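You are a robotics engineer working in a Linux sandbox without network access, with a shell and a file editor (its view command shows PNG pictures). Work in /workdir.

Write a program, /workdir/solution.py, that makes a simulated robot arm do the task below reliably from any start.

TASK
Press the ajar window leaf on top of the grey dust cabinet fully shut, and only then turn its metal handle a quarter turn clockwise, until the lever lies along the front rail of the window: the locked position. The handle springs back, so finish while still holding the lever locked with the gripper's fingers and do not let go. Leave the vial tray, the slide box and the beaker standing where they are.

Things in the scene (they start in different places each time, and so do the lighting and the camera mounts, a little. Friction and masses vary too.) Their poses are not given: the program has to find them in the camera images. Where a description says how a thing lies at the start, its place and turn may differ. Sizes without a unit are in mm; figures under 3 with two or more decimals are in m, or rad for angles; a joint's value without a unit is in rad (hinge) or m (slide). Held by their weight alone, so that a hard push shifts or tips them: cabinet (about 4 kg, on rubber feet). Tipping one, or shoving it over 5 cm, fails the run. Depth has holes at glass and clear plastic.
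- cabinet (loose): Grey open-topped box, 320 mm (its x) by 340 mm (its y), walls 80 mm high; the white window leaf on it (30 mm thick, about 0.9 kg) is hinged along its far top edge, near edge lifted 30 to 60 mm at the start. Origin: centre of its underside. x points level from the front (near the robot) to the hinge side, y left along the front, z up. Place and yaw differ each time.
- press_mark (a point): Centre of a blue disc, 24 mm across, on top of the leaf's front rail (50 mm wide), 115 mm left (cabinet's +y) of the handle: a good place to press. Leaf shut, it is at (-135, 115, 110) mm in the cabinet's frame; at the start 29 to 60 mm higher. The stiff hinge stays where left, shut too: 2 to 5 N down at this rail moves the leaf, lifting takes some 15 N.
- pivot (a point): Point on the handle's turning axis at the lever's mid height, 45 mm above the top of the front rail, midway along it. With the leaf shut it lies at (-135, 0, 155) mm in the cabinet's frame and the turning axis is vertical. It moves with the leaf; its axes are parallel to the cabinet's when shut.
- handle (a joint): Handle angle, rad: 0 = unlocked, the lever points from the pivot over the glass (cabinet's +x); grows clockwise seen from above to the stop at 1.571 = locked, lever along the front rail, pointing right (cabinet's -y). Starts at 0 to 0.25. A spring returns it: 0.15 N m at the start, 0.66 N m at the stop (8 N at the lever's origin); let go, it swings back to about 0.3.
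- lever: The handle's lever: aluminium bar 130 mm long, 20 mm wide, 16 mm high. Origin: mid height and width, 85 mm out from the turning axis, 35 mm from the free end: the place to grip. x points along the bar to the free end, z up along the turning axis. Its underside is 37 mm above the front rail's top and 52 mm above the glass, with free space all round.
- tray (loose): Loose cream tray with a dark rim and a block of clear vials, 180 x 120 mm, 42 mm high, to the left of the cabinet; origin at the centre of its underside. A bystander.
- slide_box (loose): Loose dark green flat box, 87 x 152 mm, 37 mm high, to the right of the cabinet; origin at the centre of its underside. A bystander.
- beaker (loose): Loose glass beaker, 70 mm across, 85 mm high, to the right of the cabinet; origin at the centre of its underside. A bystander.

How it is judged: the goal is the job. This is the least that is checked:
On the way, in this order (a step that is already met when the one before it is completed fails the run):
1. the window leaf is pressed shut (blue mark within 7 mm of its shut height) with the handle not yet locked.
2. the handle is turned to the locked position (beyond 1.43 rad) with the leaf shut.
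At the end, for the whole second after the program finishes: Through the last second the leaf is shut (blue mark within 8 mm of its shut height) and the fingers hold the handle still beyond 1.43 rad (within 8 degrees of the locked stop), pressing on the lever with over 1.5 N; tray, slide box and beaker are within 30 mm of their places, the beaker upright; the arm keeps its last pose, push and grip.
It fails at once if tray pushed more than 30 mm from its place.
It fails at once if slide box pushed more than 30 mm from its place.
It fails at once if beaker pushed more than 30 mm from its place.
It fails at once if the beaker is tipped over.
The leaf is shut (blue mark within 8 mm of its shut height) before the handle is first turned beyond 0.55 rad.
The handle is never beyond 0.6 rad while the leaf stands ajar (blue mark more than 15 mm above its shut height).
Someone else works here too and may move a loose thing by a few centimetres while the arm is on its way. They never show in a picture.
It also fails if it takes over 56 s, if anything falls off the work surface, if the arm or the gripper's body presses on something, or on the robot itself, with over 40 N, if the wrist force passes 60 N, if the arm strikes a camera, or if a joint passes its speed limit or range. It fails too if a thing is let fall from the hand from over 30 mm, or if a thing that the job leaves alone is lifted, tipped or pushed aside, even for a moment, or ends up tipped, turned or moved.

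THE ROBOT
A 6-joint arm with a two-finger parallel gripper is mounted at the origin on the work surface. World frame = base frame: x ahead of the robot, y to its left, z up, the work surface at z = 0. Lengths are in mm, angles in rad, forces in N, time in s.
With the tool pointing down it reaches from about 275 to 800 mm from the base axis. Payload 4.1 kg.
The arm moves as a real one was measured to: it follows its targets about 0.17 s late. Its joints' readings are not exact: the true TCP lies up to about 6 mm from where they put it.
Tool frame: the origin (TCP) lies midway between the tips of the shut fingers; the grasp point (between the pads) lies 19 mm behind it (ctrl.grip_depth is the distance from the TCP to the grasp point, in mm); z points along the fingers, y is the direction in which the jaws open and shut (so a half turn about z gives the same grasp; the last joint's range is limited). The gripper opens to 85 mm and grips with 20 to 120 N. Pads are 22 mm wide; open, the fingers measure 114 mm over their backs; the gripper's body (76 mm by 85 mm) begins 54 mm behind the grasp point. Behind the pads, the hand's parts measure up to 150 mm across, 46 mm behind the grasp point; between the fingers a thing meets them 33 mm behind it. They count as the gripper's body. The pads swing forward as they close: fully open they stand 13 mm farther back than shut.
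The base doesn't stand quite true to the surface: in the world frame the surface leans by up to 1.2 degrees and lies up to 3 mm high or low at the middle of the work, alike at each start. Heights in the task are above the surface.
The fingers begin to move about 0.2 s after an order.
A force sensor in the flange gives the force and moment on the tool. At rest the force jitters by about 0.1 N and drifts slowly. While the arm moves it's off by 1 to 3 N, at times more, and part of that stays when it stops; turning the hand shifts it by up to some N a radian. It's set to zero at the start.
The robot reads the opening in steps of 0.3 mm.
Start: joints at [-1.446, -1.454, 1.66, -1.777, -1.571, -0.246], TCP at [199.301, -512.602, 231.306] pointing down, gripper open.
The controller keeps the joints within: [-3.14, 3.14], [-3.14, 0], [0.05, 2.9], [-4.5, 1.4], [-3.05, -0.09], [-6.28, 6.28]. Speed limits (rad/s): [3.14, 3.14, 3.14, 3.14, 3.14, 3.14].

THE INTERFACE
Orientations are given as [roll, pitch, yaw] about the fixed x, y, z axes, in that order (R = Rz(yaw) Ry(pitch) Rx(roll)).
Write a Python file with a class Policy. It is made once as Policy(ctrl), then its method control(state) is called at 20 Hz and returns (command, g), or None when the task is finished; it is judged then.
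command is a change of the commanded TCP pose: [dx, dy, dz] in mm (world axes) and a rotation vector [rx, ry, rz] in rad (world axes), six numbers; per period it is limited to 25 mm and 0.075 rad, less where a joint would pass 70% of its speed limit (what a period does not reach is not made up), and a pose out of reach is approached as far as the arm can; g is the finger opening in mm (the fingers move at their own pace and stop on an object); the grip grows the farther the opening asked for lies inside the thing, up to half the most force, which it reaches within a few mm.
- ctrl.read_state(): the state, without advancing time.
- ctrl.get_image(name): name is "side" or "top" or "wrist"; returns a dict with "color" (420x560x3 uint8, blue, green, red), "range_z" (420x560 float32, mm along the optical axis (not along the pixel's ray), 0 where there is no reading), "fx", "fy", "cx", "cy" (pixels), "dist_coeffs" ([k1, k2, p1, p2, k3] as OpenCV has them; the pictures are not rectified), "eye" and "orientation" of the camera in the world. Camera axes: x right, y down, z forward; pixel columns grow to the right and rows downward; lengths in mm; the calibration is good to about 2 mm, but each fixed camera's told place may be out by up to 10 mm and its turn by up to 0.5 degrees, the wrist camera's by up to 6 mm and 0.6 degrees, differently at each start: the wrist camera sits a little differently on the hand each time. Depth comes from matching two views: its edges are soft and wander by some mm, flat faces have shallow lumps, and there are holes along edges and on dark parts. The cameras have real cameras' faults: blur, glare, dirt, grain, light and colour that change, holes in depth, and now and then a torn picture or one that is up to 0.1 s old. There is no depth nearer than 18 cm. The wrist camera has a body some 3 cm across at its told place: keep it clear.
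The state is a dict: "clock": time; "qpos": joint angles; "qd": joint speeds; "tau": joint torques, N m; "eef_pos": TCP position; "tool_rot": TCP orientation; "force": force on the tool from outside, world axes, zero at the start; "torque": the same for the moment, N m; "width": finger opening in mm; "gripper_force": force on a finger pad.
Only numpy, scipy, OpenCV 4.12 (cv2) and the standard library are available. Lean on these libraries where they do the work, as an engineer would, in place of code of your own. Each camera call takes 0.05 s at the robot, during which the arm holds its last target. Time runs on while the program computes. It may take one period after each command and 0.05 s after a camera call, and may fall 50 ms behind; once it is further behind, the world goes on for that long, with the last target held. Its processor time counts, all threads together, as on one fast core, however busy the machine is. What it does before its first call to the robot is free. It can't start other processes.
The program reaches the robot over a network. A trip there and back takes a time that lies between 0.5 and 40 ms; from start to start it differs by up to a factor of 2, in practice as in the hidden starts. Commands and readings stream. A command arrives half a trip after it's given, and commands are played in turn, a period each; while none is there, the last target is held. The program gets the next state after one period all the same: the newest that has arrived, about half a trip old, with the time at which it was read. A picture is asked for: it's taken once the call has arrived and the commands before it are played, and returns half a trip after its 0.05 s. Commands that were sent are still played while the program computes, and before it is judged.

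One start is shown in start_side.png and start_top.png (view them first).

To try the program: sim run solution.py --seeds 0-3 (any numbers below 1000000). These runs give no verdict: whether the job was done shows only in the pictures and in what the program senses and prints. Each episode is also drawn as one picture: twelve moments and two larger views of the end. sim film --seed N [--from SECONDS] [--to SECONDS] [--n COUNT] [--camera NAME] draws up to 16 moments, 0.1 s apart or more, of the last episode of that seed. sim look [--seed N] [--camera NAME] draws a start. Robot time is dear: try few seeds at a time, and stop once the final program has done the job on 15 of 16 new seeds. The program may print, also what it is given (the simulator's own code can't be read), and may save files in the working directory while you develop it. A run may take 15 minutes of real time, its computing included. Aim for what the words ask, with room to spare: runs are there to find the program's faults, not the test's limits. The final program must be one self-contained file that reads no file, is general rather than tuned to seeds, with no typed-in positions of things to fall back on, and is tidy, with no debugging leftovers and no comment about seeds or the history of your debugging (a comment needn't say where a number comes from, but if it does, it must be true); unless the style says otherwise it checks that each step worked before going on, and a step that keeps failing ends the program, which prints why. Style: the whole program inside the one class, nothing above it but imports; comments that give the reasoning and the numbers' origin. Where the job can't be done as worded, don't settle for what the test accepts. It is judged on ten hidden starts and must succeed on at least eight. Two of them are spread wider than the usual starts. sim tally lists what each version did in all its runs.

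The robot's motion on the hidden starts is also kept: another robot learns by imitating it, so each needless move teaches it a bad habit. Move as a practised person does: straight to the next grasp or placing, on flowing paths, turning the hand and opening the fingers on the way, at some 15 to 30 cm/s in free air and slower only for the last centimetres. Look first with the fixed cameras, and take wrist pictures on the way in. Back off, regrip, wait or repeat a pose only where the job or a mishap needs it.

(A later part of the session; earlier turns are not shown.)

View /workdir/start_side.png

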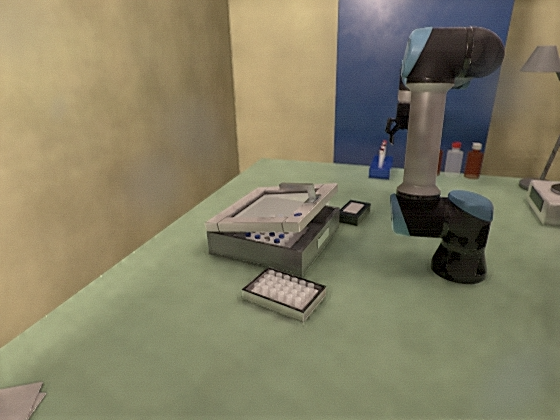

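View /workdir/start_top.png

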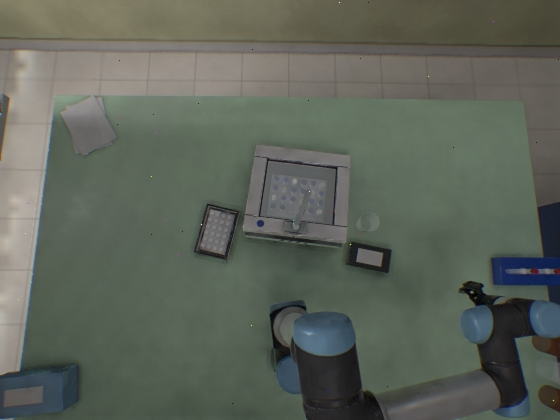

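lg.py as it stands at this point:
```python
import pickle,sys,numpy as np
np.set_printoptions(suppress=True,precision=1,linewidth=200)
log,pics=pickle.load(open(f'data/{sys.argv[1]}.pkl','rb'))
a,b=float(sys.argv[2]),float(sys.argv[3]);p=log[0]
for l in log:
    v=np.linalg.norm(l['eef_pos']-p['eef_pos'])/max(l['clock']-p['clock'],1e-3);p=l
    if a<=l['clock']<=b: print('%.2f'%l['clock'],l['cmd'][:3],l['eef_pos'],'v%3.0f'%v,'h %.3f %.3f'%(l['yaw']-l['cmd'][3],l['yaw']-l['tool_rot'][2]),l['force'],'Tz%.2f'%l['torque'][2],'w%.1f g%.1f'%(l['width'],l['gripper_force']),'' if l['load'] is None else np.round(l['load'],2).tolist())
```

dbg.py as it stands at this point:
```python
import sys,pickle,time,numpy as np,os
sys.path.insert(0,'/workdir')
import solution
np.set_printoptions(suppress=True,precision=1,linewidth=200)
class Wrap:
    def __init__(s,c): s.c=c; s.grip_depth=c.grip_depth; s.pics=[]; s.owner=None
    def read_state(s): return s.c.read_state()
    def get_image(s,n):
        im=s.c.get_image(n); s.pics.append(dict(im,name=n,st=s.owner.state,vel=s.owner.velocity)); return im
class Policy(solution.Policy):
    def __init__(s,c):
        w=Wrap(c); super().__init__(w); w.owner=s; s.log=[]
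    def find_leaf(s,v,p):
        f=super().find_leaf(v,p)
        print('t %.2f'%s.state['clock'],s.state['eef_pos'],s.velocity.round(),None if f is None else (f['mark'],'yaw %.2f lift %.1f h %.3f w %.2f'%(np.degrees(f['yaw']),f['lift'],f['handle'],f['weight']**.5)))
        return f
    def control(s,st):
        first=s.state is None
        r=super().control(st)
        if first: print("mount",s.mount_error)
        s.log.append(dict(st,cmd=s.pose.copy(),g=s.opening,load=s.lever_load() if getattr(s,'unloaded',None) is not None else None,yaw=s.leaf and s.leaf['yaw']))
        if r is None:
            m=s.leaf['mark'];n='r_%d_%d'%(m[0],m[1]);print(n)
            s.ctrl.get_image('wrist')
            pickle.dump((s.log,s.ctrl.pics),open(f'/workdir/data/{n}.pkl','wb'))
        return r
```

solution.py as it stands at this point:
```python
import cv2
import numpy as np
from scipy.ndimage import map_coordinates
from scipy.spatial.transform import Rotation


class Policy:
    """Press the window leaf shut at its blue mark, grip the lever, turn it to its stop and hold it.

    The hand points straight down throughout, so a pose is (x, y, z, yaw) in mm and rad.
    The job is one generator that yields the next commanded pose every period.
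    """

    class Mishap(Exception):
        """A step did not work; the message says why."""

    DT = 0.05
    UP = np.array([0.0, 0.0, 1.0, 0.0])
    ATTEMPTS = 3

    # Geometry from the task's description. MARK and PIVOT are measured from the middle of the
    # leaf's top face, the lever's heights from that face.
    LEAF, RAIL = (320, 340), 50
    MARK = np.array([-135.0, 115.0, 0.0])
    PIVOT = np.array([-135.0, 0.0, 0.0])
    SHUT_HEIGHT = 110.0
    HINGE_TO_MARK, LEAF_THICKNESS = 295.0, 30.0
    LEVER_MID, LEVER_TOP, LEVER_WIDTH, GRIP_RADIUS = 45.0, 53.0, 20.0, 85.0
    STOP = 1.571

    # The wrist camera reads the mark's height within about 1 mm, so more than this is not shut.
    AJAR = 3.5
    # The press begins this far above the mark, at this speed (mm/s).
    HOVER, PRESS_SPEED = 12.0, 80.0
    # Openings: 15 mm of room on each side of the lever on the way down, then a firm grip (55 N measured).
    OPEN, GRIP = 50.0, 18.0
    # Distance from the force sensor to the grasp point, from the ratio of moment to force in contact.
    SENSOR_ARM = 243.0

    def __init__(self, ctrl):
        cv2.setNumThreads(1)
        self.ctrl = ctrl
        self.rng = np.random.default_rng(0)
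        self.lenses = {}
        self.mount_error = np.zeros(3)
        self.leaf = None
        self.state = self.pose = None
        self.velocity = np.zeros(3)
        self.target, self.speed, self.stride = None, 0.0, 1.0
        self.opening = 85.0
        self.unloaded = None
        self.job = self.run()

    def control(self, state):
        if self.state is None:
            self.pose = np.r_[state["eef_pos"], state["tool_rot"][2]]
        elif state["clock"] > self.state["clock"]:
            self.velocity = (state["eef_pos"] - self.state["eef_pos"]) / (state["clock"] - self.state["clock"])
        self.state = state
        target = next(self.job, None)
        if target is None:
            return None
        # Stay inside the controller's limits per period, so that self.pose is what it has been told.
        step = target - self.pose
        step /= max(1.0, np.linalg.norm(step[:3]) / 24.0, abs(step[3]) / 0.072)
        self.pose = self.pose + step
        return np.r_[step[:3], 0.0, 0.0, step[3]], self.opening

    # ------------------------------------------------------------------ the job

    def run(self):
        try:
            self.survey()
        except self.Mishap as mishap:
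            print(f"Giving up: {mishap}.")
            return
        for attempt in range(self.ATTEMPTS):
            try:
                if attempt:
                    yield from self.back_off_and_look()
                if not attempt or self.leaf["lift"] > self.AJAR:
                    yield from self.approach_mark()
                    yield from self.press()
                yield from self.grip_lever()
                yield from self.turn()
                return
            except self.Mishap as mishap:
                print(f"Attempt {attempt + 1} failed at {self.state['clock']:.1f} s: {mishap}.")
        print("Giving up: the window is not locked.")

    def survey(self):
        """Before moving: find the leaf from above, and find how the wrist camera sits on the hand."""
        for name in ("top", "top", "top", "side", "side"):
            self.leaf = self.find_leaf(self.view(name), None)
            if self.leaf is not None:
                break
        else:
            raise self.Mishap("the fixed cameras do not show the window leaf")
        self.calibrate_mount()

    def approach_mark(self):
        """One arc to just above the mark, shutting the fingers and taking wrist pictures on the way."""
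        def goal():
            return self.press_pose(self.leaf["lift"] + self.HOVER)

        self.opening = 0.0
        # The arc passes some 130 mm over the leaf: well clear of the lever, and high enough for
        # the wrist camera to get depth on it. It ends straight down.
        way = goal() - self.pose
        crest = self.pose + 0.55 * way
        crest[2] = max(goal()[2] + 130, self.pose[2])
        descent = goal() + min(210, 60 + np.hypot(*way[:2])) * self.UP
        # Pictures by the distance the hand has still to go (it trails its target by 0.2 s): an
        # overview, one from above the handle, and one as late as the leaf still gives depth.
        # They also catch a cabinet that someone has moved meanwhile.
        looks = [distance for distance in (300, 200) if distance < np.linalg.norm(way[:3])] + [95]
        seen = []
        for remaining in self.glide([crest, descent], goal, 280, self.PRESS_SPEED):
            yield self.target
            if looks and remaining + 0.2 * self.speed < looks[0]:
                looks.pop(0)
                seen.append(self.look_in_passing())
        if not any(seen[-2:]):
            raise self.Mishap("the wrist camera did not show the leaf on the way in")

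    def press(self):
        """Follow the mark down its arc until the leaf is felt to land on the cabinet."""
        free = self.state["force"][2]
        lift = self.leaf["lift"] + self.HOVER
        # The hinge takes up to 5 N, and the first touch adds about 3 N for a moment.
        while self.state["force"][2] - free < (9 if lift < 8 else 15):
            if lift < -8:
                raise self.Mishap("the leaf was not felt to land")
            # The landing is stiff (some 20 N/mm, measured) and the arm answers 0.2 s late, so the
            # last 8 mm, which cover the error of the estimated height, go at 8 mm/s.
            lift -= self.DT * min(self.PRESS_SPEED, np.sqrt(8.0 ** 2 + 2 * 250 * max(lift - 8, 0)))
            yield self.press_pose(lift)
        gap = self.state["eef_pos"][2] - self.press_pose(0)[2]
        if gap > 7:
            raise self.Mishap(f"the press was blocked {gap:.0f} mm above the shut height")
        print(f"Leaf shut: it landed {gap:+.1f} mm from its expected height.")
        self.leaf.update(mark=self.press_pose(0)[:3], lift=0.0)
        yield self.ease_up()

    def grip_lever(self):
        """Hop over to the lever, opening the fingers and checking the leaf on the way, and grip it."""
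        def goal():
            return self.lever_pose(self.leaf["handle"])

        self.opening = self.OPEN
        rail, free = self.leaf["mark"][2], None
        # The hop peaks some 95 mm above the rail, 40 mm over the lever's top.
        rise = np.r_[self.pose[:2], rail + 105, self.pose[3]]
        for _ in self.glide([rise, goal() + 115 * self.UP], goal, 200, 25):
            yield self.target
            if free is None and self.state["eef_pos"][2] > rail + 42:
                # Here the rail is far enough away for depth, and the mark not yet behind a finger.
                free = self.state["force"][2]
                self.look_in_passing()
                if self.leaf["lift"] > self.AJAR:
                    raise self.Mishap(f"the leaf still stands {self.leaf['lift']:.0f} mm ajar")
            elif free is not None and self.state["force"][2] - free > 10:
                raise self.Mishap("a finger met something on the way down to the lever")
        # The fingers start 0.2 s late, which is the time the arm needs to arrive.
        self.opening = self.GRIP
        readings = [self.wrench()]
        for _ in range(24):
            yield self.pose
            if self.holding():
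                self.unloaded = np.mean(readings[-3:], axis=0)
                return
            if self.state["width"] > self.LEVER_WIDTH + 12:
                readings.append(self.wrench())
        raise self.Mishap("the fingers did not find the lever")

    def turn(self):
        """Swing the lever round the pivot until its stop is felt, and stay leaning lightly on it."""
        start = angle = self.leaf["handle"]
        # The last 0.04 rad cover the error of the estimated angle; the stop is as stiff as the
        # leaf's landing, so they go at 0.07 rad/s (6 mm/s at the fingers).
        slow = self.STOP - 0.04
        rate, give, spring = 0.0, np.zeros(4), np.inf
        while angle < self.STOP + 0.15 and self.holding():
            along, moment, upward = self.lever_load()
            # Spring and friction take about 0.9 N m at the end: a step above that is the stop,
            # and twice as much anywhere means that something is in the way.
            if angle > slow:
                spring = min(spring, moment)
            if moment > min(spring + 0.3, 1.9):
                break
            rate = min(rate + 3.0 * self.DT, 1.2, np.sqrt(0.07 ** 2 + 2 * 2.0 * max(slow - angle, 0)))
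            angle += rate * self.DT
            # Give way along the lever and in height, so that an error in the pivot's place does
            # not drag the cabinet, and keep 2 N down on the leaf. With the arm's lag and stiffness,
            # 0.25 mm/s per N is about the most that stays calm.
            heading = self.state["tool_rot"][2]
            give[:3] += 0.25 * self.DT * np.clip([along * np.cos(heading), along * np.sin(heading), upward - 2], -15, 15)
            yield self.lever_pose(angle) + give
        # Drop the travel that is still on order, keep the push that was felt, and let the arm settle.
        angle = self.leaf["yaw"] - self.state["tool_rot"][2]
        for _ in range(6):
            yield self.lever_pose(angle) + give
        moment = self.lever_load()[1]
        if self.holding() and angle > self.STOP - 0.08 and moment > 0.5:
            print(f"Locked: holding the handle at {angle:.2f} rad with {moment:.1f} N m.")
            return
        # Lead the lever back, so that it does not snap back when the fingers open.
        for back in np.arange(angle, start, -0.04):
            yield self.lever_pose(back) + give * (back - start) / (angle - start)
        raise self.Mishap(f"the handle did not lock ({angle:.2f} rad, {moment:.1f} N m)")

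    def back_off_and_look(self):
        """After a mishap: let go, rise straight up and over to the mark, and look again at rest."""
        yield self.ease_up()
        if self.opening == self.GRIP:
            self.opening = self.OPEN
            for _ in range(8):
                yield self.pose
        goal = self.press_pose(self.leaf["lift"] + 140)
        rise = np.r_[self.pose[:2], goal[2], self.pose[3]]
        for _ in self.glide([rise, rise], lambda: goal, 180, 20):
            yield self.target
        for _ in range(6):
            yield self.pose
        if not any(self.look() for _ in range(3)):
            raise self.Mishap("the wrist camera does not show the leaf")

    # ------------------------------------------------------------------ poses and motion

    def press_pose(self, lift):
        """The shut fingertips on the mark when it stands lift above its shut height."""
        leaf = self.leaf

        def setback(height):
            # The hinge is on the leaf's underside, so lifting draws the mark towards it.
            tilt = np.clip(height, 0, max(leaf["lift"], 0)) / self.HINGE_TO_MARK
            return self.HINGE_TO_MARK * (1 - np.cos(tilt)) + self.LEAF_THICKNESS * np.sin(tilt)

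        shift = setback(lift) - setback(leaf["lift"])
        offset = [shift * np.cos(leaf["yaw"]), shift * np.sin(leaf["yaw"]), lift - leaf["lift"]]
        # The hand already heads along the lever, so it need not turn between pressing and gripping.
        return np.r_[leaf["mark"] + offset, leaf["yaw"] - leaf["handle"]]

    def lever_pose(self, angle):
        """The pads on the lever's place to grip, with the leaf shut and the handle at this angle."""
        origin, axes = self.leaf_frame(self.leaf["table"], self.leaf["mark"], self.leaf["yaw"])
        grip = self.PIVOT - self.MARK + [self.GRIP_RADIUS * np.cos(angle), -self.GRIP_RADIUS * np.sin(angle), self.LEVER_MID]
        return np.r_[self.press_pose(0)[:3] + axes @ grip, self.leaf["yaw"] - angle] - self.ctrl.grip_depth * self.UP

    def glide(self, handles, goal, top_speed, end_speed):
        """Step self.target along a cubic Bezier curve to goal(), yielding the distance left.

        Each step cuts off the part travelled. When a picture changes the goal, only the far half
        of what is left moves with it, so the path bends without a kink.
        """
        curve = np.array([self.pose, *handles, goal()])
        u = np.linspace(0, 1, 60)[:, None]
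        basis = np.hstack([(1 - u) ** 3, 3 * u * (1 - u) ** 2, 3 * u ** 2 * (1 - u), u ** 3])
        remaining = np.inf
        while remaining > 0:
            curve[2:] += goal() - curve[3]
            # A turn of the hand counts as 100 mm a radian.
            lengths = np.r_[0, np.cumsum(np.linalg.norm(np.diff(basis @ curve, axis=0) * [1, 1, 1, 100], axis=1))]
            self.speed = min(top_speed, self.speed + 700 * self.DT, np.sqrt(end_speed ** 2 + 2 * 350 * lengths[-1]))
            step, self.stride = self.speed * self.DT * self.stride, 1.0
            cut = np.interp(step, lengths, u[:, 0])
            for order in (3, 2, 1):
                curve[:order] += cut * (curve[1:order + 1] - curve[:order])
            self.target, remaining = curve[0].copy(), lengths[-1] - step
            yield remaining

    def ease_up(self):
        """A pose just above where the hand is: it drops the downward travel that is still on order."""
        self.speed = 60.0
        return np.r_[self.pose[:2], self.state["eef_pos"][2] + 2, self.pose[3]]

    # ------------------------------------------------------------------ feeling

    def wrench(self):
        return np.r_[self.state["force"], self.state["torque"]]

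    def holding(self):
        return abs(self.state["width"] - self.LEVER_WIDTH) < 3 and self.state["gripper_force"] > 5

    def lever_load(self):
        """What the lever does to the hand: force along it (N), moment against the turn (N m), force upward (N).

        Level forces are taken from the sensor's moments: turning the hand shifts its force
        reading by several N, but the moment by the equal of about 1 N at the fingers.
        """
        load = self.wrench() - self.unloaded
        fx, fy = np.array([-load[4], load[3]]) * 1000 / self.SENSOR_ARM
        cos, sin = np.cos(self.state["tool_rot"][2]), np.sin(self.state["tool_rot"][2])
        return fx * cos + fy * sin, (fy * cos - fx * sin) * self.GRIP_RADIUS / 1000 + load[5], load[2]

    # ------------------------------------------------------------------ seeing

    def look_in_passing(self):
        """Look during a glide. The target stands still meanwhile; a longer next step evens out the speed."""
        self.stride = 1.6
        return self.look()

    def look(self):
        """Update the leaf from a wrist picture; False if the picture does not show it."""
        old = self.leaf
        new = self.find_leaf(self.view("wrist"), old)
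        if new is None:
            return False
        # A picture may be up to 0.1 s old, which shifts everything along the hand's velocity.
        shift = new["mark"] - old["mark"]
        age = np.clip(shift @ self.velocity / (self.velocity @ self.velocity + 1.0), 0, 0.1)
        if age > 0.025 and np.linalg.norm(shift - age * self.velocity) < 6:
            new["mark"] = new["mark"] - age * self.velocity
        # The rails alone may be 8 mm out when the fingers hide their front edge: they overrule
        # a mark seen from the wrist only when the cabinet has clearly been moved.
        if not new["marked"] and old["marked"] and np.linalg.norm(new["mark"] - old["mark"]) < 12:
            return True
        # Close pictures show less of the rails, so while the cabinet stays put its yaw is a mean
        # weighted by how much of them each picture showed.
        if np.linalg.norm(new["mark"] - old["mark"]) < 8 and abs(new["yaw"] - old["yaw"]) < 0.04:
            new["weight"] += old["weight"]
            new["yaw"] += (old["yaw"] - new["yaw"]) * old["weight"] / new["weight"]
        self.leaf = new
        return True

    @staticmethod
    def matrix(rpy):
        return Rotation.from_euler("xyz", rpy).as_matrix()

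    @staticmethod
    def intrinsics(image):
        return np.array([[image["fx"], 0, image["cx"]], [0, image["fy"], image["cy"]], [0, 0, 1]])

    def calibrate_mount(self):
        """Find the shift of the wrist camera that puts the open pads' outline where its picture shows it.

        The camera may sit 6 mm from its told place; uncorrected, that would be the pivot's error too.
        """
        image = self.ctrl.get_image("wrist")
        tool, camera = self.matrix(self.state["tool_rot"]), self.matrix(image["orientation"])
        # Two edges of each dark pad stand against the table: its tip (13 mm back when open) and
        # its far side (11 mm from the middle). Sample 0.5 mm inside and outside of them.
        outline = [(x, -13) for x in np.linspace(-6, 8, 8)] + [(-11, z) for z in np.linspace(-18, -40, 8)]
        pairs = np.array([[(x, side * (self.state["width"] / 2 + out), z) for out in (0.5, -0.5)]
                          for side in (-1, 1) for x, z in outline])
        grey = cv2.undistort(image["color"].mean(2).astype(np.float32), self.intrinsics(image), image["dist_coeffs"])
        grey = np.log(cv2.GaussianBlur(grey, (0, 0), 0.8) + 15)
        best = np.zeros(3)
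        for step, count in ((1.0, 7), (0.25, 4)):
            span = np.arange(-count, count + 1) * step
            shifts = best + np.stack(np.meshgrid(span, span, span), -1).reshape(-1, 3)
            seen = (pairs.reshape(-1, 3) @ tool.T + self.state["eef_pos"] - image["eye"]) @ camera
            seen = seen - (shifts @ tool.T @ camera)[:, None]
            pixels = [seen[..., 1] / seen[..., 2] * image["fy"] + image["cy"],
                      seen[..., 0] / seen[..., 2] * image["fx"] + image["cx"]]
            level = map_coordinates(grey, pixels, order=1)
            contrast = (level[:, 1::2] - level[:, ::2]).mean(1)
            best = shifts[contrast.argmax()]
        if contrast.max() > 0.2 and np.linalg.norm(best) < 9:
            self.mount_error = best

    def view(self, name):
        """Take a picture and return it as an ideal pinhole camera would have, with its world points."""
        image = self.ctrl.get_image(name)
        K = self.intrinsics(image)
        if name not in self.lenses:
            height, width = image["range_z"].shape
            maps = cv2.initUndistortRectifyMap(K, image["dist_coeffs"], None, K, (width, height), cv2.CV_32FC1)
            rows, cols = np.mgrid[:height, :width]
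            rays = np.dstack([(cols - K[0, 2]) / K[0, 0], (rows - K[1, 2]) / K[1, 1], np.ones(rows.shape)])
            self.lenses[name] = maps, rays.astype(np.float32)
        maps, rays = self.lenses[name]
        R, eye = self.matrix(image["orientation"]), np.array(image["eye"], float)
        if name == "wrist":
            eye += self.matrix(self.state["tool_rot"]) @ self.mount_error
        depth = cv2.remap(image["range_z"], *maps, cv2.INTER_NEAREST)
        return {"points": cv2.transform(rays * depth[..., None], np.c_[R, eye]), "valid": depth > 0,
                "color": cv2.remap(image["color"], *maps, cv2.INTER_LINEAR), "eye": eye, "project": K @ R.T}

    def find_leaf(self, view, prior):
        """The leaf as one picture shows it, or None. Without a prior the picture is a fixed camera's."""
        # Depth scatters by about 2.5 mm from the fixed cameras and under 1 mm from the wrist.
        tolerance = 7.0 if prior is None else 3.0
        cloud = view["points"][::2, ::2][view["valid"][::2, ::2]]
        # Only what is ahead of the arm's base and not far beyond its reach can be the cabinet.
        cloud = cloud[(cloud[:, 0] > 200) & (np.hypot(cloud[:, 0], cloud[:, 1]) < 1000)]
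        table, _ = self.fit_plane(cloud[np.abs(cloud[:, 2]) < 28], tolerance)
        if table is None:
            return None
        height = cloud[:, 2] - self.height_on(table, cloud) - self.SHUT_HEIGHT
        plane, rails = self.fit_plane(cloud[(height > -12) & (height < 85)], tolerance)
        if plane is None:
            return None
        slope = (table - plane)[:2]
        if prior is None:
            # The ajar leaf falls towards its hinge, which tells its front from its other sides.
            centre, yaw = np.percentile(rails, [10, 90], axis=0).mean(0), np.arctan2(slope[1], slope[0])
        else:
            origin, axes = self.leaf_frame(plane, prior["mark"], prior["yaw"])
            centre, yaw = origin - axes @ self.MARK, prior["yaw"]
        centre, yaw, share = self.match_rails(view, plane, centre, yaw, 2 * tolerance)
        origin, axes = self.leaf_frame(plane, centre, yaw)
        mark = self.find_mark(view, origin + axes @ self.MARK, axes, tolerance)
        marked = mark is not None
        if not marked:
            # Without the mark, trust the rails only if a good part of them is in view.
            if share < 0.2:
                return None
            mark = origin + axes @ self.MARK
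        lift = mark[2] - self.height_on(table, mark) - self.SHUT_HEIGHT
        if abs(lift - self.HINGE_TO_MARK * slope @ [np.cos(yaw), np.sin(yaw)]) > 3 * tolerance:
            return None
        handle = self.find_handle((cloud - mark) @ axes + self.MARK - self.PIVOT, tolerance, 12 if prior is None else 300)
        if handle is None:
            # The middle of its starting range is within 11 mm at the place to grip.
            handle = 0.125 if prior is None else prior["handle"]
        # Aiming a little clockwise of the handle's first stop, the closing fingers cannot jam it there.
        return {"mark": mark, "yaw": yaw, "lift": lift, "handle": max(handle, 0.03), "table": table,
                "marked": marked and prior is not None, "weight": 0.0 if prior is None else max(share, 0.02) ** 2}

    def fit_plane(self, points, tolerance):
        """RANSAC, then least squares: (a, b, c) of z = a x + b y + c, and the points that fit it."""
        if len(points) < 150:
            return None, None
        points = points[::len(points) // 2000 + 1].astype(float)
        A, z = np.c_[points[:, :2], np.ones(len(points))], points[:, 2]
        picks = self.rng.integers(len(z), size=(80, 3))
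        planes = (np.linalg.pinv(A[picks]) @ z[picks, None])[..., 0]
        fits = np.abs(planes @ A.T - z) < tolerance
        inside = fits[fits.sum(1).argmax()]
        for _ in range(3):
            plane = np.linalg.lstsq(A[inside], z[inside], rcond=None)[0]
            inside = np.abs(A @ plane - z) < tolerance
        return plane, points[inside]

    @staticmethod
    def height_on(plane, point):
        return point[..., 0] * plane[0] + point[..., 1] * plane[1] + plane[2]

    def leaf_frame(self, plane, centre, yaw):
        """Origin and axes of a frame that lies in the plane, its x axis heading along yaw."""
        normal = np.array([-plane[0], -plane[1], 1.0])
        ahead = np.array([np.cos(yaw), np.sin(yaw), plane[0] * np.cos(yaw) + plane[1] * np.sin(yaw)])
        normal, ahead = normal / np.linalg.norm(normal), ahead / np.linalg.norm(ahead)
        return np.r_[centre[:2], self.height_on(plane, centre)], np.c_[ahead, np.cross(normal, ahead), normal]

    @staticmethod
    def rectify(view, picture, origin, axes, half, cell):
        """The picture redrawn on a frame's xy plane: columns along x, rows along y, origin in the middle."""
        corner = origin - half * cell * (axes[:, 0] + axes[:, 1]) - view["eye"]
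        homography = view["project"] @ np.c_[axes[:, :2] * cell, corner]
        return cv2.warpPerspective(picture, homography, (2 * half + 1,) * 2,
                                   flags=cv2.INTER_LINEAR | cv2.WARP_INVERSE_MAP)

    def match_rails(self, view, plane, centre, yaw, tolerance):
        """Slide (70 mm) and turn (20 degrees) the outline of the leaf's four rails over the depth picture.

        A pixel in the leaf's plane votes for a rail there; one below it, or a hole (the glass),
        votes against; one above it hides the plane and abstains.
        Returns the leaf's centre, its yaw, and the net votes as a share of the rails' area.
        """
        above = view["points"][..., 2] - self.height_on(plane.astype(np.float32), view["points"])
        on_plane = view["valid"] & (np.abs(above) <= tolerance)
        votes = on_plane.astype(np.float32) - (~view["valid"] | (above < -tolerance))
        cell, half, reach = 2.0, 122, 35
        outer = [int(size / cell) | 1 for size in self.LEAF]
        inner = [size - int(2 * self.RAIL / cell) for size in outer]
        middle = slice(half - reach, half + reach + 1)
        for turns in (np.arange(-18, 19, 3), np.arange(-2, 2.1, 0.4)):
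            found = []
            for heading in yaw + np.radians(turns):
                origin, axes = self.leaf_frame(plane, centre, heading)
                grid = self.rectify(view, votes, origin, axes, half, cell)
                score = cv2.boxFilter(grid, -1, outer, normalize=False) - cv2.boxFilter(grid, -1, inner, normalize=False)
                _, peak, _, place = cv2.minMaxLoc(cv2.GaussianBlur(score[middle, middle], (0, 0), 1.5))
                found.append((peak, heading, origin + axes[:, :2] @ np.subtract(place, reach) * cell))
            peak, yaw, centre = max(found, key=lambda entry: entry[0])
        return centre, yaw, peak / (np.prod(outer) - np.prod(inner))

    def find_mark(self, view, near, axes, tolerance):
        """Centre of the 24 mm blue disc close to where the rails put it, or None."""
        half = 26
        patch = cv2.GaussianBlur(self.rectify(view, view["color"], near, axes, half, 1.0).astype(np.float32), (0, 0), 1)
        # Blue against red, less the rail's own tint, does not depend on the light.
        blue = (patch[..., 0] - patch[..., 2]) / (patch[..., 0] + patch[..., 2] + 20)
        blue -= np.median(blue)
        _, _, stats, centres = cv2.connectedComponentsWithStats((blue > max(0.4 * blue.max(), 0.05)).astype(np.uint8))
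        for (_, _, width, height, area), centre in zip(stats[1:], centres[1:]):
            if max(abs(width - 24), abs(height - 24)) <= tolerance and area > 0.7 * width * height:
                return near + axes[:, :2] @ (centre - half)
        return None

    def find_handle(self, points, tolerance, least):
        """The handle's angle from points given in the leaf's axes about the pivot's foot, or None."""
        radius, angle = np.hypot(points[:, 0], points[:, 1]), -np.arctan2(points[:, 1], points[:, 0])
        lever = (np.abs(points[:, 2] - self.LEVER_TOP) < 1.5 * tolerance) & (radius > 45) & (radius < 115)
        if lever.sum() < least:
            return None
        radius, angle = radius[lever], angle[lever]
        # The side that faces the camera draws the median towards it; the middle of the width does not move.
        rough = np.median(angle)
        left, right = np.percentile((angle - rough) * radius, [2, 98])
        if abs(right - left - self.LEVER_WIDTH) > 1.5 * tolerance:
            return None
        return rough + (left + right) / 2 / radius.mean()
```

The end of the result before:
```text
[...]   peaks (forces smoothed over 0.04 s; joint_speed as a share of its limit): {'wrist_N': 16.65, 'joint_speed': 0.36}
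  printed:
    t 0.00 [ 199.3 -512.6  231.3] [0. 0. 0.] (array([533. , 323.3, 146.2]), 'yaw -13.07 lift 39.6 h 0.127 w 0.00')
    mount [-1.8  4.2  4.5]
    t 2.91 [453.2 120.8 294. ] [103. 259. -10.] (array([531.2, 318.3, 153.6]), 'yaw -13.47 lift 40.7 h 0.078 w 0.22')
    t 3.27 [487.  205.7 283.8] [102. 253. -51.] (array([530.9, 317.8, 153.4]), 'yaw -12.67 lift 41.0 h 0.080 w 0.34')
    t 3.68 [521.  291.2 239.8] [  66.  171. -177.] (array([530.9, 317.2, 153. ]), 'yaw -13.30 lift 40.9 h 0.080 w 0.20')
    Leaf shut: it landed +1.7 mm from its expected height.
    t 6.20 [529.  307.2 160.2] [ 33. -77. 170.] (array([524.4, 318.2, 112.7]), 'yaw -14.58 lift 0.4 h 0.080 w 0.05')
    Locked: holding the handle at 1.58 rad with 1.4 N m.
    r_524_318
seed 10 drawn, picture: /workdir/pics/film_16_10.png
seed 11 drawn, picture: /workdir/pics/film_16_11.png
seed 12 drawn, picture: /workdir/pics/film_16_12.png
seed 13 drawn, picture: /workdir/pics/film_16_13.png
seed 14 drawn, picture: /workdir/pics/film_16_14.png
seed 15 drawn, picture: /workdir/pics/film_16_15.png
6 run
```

```bash
cd /workdir; cat > v5.py <<'E'
import pickle,cv2,numpy as np,sys
R=[]
for n in sys.argv[1:]:
  log,pics=pickle.load(open(f'data/{n}.pkl','rb'));T=[]
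  for im in pics[2:6]+pics[-1:]:
    z=im['range_z'];zz=cv2.applyColorMap(np.clip((z-150)/400*255,0,255).astype(np.uint8),cv2.COLORMAP_TURBO); zz[z==0]=0
    T.append(cv2.resize(np.vstack([im['color'],zz]),None,fx=.7,fy=.7,interpolation=cv2.INTER_AREA))
  R.append(np.hstack(T))
cv2.imwrite('a.png',np.vstack(R))
E
python3 v5.py r_520_150 r_562_350;python3 lg.py r_504_282 7.2 11
```

View /workdir/a.png

```text
7.22 [573.  155.3 140. ] [572.8 155.5 141.9] v 29 h 0.037 0.037 [ 1.7 -2.5 -0.1] Tz0.06 w49.9 g0.0 
7.27 [573.  155.3 140. ] [572.9 155.4 141. ] v 17 h 0.037 0.037 [ 1.8 -2.9  0.7] Tz0.06 w49.9 g0.0 
7.32 [573.  155.3 140. ] [572.9 155.4 140.6] v  9 h 0.037 0.037 [ 1.7 -2.7  0.3] Tz0.07 w45.2 g0.0 
7.37 [573.  155.3 140. ] [572.9 155.4 140.3] v  5 h 0.037 0.037 [ 1.9 -2.5  0.6] Tz0.06 w38.1 g0.0 
7.42 [573.  155.3 140. ] [572.9 155.4 140.2] v  3 h 0.037 0.037 [ 1.9 -2.7  0.7] Tz0.07 w30.6 g0.0 
7.47 [573.  155.3 140. ] [573.  155.3 140.1] v  1 h 0.037 0.037 [ 1.9 -2.6  0.9] Tz0.07 w23.1 g0.0 
7.52 [572.8 154.7 140. ] [573.  155.4 140.2] v  3 h 0.044 0.037 [ 0.7 -2.2  3.6] Tz0.11 w19.0 g52.8 [-1.59, 0.02, 3.11]
7.57 [572.6 153.5 140.1] [573.  155.4 140.2] v  0 h 0.059 0.037 [ 1.2 -2.   3.3] Tz0.11 w19.0 g53.7 [-0.87, 0.04, 2.81]
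7.62 [572.2 151.6 140.1] [573.  155.3 140.2] v  1 h 0.082 0.038 [ 1.4 -2.2  3.3] Tz0.16 w19.0 g53.7 [-0.75, 0.11, 2.76]
7.67 [571.7 149.1 140.1] [573.  155.  140.2] v  7 h 0.112 0.042 [ 1.6 -1.8  3.5] Tz0.17 w19.0 g53.7 [-0.55, 0.12, 2.96]
7.72 [570.8 146.  140.2] [572.8 154.3 140.2] v 15 h 0.149 0.051 [ 2.4 -1.4  2.7] Tz0.15 w19.0 g53.7 [-0.08, 0.11, 2.17]
7.77 [569.7 142.4 140.2] [572.6 153.1 140.3] v 25 h 0.194 0.066 [ 3.1 -1.9  2.2] Tz0.17 w19.0 g53.6 [0.41, 0.15, 1.65]
7.82 [568.2 138.2 140.2] [572.2 151.3 140.3] v 36 h 0.247 0.087 [3.1 0.1 1.6] Tz0.11 w19.0 g53.6 [1.0, 0.13, 1.07]
7.87 [566.2 133.5 140.2] [571.6 149.  140.2] v 48 h 0.307 0.115 [3.  0.  0.8] Tz0.10 w19.0 g53.5 [1.66, 0.15, 0.29]
7.92 [564.  128.9 140.2] [570.9 146.1 140.3] v 60 h 0.367 0.151 [ 5.4 -1.   0.1] Tz0.10 w19.0 g53.5 [2.42, 0.2, -0.45]
7.97 [561.5 124.5 140.2] [569.8 142.7 140.3] v 72 h 0.427 0.194 [ 5.1 -0.9 -0.9] Tz0.04 w19.0 g53.5 [3.23, 0.2, -1.37]
8.02 [558.7 120.2 140.2] [568.4 138.7 140.3] v 83 h 0.487 0.243 [ 6.9 -0.1 -0.9] Tz-0.01 w19.0 g53.5 [3.82, 0.22, -1.44]
8.07 [555.7 116.1 140.2] [566.7 134.6 140.3] v 91 h 0.547 0.297 [ 6.2  0.1 -1.2] Tz-0.05 w19.0 g53.4 [4.16, 0.26, -1.76]
8.12 [552.5 112.2 140.1] [564.6 130.3 140.3] v 95 h 0.607 0.353 [ 6.2  0.8 -1.8] Tz-0.09 w19.0 g53.4 [4.15, 0.28, -2.35]
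8.17 [549.  108.5 140.1] [562.3 126.  140.4] v 97 h 0.667 0.411 [ 7.9  1.6 -1.9] Tz-0.15 w19.0 g53.5 [3.87, 0.29, -2.44]
8.22 [545.3 105.  140. ] [559.6 121.8 140.4] v 99 h 0.727 0.470 [ 7.4  2.4 -2.1] Tz-0.22 w19.0 g53.5 [3.46, 0.29, -2.65]
8.27 [541.4 101.7 140. ] [556.7 117.8 140.4] v 99 h 0.787 0.529 [ 6.8  3.  -0.5] Tz-0.22 w19.0 g53.5 [2.76, 0.34, -1.03]
8.32 [537.3  98.7 139.9] [553.6 113.9 140.3] v100 h 0.847 0.589 [ 7.5  3.6 -0.3] Tz-0.24 w19.0 g53.6 [2.01, 0.36, -0.84]
8.37 [533.   96.  139.9] [550.2 110.2 140.3] v100 h 0.907 0.648 [ 6.6  4.2 -0.6] Tz-0.25 w19.0 g53.6 [1.27, 0.41, -1.14]
8.42 [528.5  93.5 139.8] [546.6 106.8 140.3] v100 h 0.967 0.708 [ 7.9  5.1 -0.5] Tz-0.31 w19.0 g53.6 [0.69, 0.38, -0.98]
8.47 [523.9  91.3 139.8] [542.8 103.5 140.3] v100 h 1.027 0.768 [ 7.5  5.8 -1.4] Tz-0.32 w19.0 g53.7 [-0.06, 0.43, -1.92]
8.52 [519.2  89.3 139.7] [538.8 100.5 140.3] v100 h 1.087 0.828 [ 7.4  6.2 -0.6] Tz-0.33 w19.0 g53.7 [-0.74, 0.48, -1.16]
8.57 [514.4  87.7 139.6] [534.7  97.7 140.3] v100 h 1.147 0.888 [8.1 7.2 0. ] Tz-0.37 w19.0 g53.7 [-1.5, 0.48, -0.46]
8.62 [509.4  86.4 139.6] [530.3  95.2 140.3] v100 h 1.207 0.948 [8.6 6.6 0.2] Tz-0.36 w19.0 g53.7 [-2.08, 0.53, -0.28]
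8.67 [504.7  85.4 139.5] [525.8  92.9 140.3] v100 h 1.264 1.008 [10.3  7.8 -0.1] Tz-0.40 w19.0 g53.8 [-2.6, 0.55, -0.57]
8.72 [500.3  84.8 139.4] [521.2  90.9 140.2] v100 h 1.316 1.068 [9.9 7.  1. ] Tz-0.42 w19.0 g53.8 [-3.29, 0.57, 0.47]
8.77 [496.4  84.4 139.4] [516.6  89.2 140.2] v100 h 1.362 1.128 [10.8  7.8 -0.3] Tz-0.45 w19.0 g53.8 [-3.71, 0.59, -0.8]
8.82 [492.9  84.2 139.3] [511.9  87.9 140.2] v 97 h 1.404 1.186 [10.1  7.9 -0.4] Tz-0.45 w19.0 g53.8 [-4.44, 0.62, -0.94]
8.87 [489.8  84.2 139.2] [507.4  86.8 140.2] v 92 h 1.439 1.241 [10.5  8.2 -0.5] Tz-0.44 w19.0 g53.8 [-5.2, 0.68, -1.01]
8.92 [487.2  84.3 139.1] [503.2  86.1 140.1] v 86 h 1.470 1.292 [11.8  9.3 -1.2] Tz-0.49 w19.0 g53.8 [-5.94, 0.66, -1.76]
8.97 [485.1  84.5 139.1] [499.3  85.6 140.1] v 78 h 1.495 1.339 [11.5  9.8 -0.5] Tz-0.50 w19.0 g53.8 [-6.79, 0.69, -0.99]
9.02 [483.4  84.7 139. ] [495.8  85.3 140.1] v 70 h 1.514 1.381 [14.1  9.9 -0.2] Tz-0.51 w19.0 g53.8 [-7.43, 0.71, -0.73]
9.07 [482.3  84.9 139. ] [492.7  85.1 140. ] v 62 h 1.528 1.419 [13.2  9.4  0.7] Tz-0.48 w19.0 g53.9 [-7.97, 0.75, 0.16]
9.12 [481.7  85.  139. ] [490.   85.1 140. ] v 53 h 1.534 1.450 [14.4  8.8  1.6] Tz-0.51 w19.0 g53.9 [-8.27, 0.73, 1.1]
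9.17 [481.4  85.1 138.9] [487.8  85.2 140. ] v 44 h 1.538 1.477 [14.9  9.6  0.4] Tz-0.50 w19.0 g54.0 [-8.3, 0.75, -0.12]
9.22 [481.1  85.3 138.9] [486.1  85.3 140. ] v 34 h 1.541 1.498 [14.8  9.6  0.9] Tz-0.49 w19.0 g54.0 [-8.24, 0.76, 0.38]
9.27 [480.8  85.4 138.9] [484.9  85.3 140. ] v 25 h 1.545 1.513 [14.9  8.5  1.5] Tz-0.50 w19.0 g54.0 [-8.04, 0.74, 0.94]
9.32 [480.5  85.5 138.9] [484.   85.5 140. ] v 17 h 1.548 1.523 [14.9  7.7  2.3] Tz-0.48 w19.0 g54.2 [-7.72, 0.75, 1.79]
9.37 [480.3  85.6 138.9] [483.4  85.6 140. ] v 13 h 1.552 1.531 [14.6  8.   1.7] Tz-0.45 w19.0 g54.2 [-7.35, 0.77, 1.22]
9.42 [480.   85.8 138.9] [482.9  85.6 140. ] v 10 h 1.555 1.537 [14.8  7.3  2.9] Tz-0.44 w19.0 g54.3 [-6.75, 0.76, 2.36]
9.47 [479.7  85.9 138.9] [482.5  85.7 140. ] v  8 h 1.559 1.542 [14.8  6.6  3.3] Tz-0.43 w19.0 g54.3 [-6.08, 0.76, 2.77]
9.52 [479.4  86.  138.9] [482.2  85.7 140. ] v  7 h 1.562 1.546 [14.5  5.6  3.9] Tz-0.42 w19.0 g54.3 [-5.45, 0.77, 3.38]
9.57 [479.1  86.1 138.9] [481.9  85.8 140. ] v  6 h 1.566 1.550 [14.5  4.9  3.7] Tz-0.42 w19.0 g54.3 [-4.87, 0.77, 3.19]
9.62 [478.8  86.2 138.9] [481.5  85.8 139.9] v  6 h 1.569 1.554 [14.8  4.9  4.2] Tz-0.42 w19.0 g54.3 [-4.18, 0.76, 3.64]
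9.67 [478.5  86.2 139. ] [481.2  85.9 140. ] v  6 h 1.573 1.558 [14.9  4.2  4. ] Tz-0.41 w19.0 g54.3 [-3.83, 0.77, 3.53]
9.72 [478.2  86.3 139. ] [481.   85.9 140. ] v  6 h 1.576 1.562 [15.3  3.4  4.2] Tz-0.43 w19.0 g54.3 [-3.28, 0.76, 3.71]
9.77 [479.2  86.2 139. ] [480.7  86.  140. ] v  5 h 1.565 1.565 [18.  3.  2.] Tz-0.31 w19.0 g54.1 [-3.17, 1.16, 1.47]
9.82 [479.2  86.2 139. ] [480.6  86.  140. ] v  3 h 1.565 1.569 [18.7  2.   0.7] Tz-0.11 w19.0 g53.9 [-2.86, 1.44, 0.16]
9.87 [479.2  86.2 139. ] [480.4  86.1 140. ] v  4 h 1.565 1.570 [18.1  2.3  1.7] Tz-0.05 w19.0 g54.1 [-2.42, 1.44, 1.16]
9.92 [479.2  86.2 139. ] [480.4  86.1 140. ] v  1 h 1.565 1.569 [16.8  2.2  2.9] Tz-0.14 w19.0 g54.2 [-2.05, 1.2, 2.34]
9.97 [479.2  86.2 139. ] [480.5  86.  140. ] v  1 h 1.565 1.568 [15.1  2.2  3.4] Tz-0.17 w19.0 g54.3 [-1.89, 1.06, 2.85]
10.02 [479.2  86.2 139. ] [480.5  86.  140. ] v  1 h 1.565 1.567 [14.3  2.   3.8] Tz-0.21 w19.0 g54.4 [-1.7, 0.95, 3.26]
10.07 [479.2  86.2 139. ] [480.5  86.  140. ] v  0 h 1.565 1.566 [13.6  2.3  4. ] Tz-0.26 w19.0 g54.4 [-1.67, 0.86, 3.51]
```

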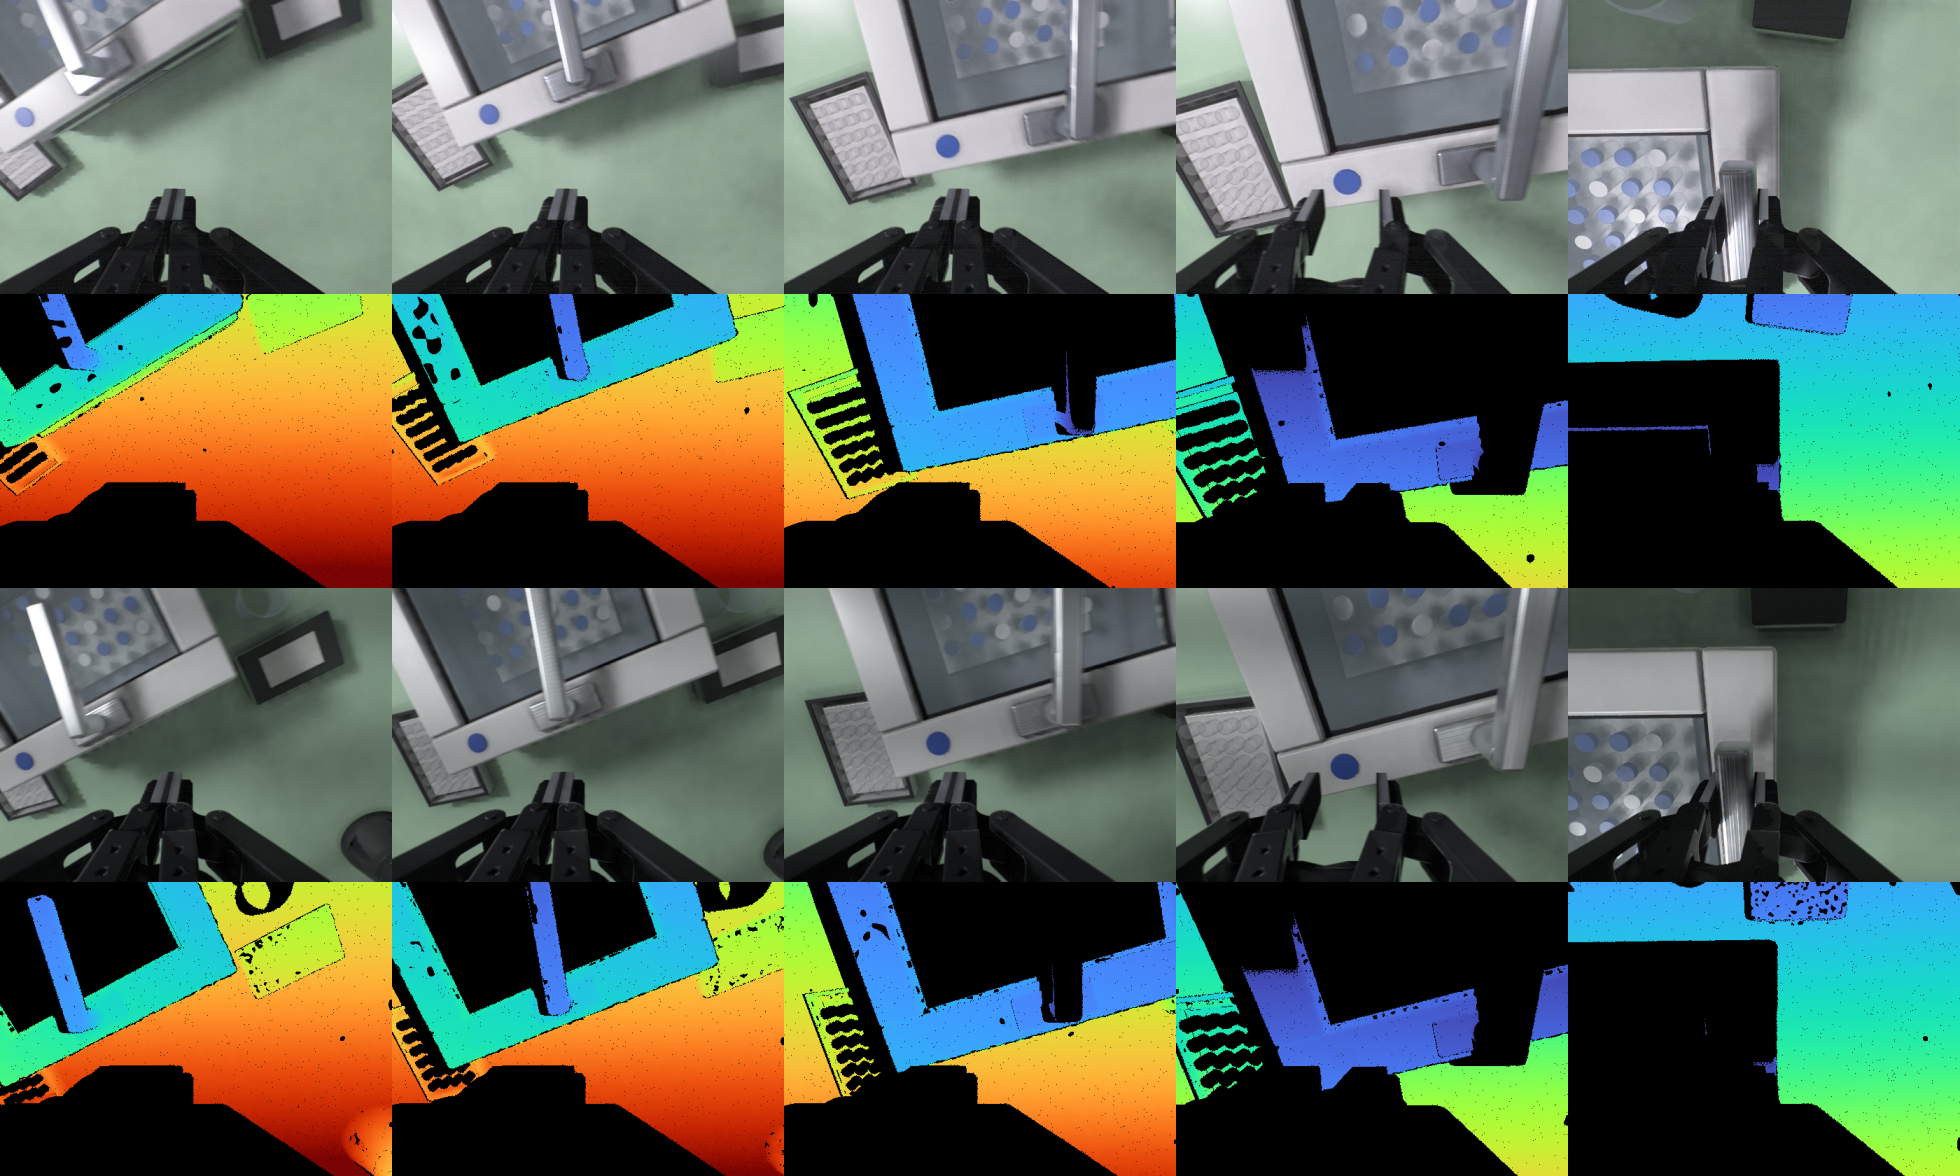

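```bash
cd /workdir; python3 - <<'E'
s=open('solution.py').read()
def rep(a,b):
    global s
    assert s.count(a)==1,a
    s=s.replace(a,b)
rep('rail + 42','rail + 50')
rep('''        if np.linalg.norm(new["mark"] - old["mark"]) < 8 and abs(new["yaw"] - old["yaw"]) < 0.04:''',
'''        if np.linalg.norm(new["mark"] - old["mark"]) < 8 and abs(new["yaw"] - old["yaw"]) < 0.07:''')
rep('12 if prior is None else 300','12 if prior is None else 200')
rep('(radius > 45)','(radius > 40)')
rep('''        if handle is None:
''','''        if handle is None or not -0.1 < handle < 0.38:
''')
rep('''            # The middle of its starting range is within 11 mm at the place to grip.''',
'''            # A free handle lies between 0 and about 0.3 rad. Until it is seen, the middle of its
            # starting range is within 11 mm at the place to grip, which the open fingers span.''')
rep('''        # Drop the travel that is still on order, keep the push that was felt, and let the arm settle.
        angle = self.leaf["yaw"] - self.state["tool_rot"][2]
''','''        # Drop the travel that is still on order and let the arm settle. 0.003 rad of it stay: that
        # leans on the stop with some 0.3 N m, far too little to slide the cabinet.
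        angle = self.leaf["yaw"] - self.state["tool_rot"][2] + 0.003
''')
open('solution.py','w').write(s)
E
mk(){ cat > $1 <<E
import sys,numpy as np
sys.path.insert(0,'/workdir')
import dbg
class Policy(dbg.Policy):
    n=0
    def find_leaf(s,v,p):
        f=super().find_leaf(v,p); s.n+=1
        if s.n<=$2 and f: f['mark']=f['mark']+[$3,0]; f['yaw']+=$4
        return f
$5
E
}
mk fa.py 3 35,-30 0.12 ""; mk fb.py 4 38,-20 0.0 ""; mk fc.py 4 -12,25 0.1 "    k=0
    def lever_load(s):
        a,m,u=super().lever_load()
        if s.k==0 and s.leaf['yaw']-s.state['tool_rot'][2]>0.9: s.k=1;s.t=s.state['clock']
        if s.k==1 and s.state['clock']<s.t+.2: m=2.5
        return a,m,u"
sim run fa.py --seeds 20; sim run fb.py --seeds 21;sim run fc.py --seeds 22
```

```text
seed 20: ran (11.21 s)
  peaks (forces smoothed over 0.04 s; joint_speed as a share of its limit): {'wrist_N': 16.85, 'joint_speed': 0.33}
  printed:
    t 0.00 [ 199.3 -512.6  231.3] [0. 0. 0.] (array([502.2, 126.9, 172.3]), 'yaw 0.32 lift 52.3 h 0.030 w 0.00')
    mount [-0.5 -1.2  2.8]
    t 2.26 [437.8 -84.1 317.3] [133. 240.  12.] (array([502.7, 134.2, 166.1]), 'yaw 0.80 lift 53.3 h 0.030 w 0.21')
    t 2.67 [487.7   6.7 308.4] [127. 235. -62.] (array([503. , 134.6, 166.1]), 'yaw 0.87 lift 53.1 h 0.030 w 0.36')
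    t 3.08 [527.4  82.2 254.7] [  72.  143. -199.] (array([503.2, 133.8, 166.3]), 'yaw 0.13 lift 53.4 h 0.030 w 0.29')
    Leaf shut: it landed +1.7 mm from its expected height.
    t 5.89 [503.6 119.8 169.3] [ 60. -81. 165.] (array([493.6, 133.1, 113.6]), 'yaw -1.07 lift 0.5 h 0.030 w 0.11')
    Locked: holding the handle at 1.56 rad with 1.1 N m.
    r_493_133
seed 20 drawn, picture: /workdir/pics/film_17_20.png
1 run
seed 21: ran (16.28 s)
  peaks (forces smoothed over 0.04 s; joint_speed as a share of its limit): {'wrist_N': 13.89, 'joint_speed': 0.35}
  printed:
    t 0.00 [ 199.3 -512.6  231.3] [0. 0. 0.] (array([569.5, 212.3, 153.8]), 'yaw -11.82 lift 35.5 h 0.082 w 0.00')
    mount [-2.2 -1.2  1.5]
    t 2.66 [505.9  15.2 301.1] [139. 241.  -6.] (array([560.7, 202.7, 147.4]), 'yaw -12.22 lift 35.7 h 0.068 w 0.29')
    t 3.02 [551.2  93.9 289.2] [132. 231. -68.] (array([560.8, 202.2, 148.3]), 'yaw -12.22 lift 35.6 h 0.048 w 0.38')
    t 3.38 [587.2 159.3 241.9] [  78.  147. -200.] (array([562.7, 203. , 148.8]), 'yaw -12.62 lift 35.6 h 0.040 w 0.21')
    Attempt 1 failed at 6.3 s: the leaf was not felt to land.
    t 7.94 [600.6 183.  288.6] [ 2. -0.  3.] (array([555.8, 202.3, 120. ]), 'yaw -11.48 lift 6.6 h 0.038 w 0.39')
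    t 8.65 [562.5 199.9 212.8] [ -46.   19. -248.] (array([556.1, 203.1, 120.1]), 'yaw -11.48 lift 6.6 h 0.038 w 0.22')
    Leaf shut: it landed +1.2 mm from its expected height.
    t 10.81 [562.8 187.8 169.5] [ 42. -90. 166.] (array([554.7, 201.6, 113.8]), 'yaw -13.08 lift 0.3 h 0.038 w 0.10')
    Locked: holding the handle at 1.57 rad with 1.6 N m.
    r_554_201
seed 21 drawn, picture: /workdir/pics/film_18_21.png
1 run
seed 22: ran (17.69 s)
  peaks (forces smoothed over 0.04 s; joint_speed as a share of its limit): {'wrist_N': 20.17, 'joint_speed': 0.33}
  printed:
    t 0.00 [ 199.3 -512.6  231.3] [0. 0. 0.] (array([479.3, -45.9, 152.6]), 'yaw 3.85 lift 41.1 h 0.030 w 0.00')
    mount [ 2.  -2.  -1.5]
    t 1.82 [ 374.4 -193.1  298.6] [130. 238.  22.] (array([481.8, -40.4, 155.3]), 'yaw 4.78 lift 41.5 h 0.030 w 0.20')
    t 2.23 [ 423.5 -103.   293.2] [127. 233. -53.] (array([482.3, -41.3, 156. ]), 'yaw 4.51 lift 41.8 h 0.030 w 0.28')
    t 2.58 [458.9 -38.2 248.5] [  79.  143. -197.] (array([482.5, -41.8, 156.2]), 'yaw 4.73 lift 41.9 h 0.030 w 0.20')
    Leaf shut: it landed +1.3 mm from its expected height.
    t 5.19 [476.1 -29.9 170.4] [ 72. -68. 166.] (array([475.2, -42.9, 114.8]), 'yaw 3.57 lift 0.5 h 0.030 w 0.12')
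    Attempt 1 failed at 9.3 s: the handle did not lock (0.94 rad, 0.4 N m).
    t 11.56 [475.4 -43.1 254.9] [-4.  5. -0.] (array([475.6, -42.8, 114.8]), 'yaw 4.77 lift 0.6 h 0.070 w 0.26')
    t 11.68 [475.2 -42.9 254.8] [-2.  2. -0.] (array([475.5, -42.8, 114.7]), 'yaw 4.56 lift 0.4 h 0.070 w 0.26')
    Locked: holding the handle at 1.59 rad with 1.5 N m.
    r_475_-42
seed 22 drawn, picture: /workdir/pics/film_19_22.png
1 run
```

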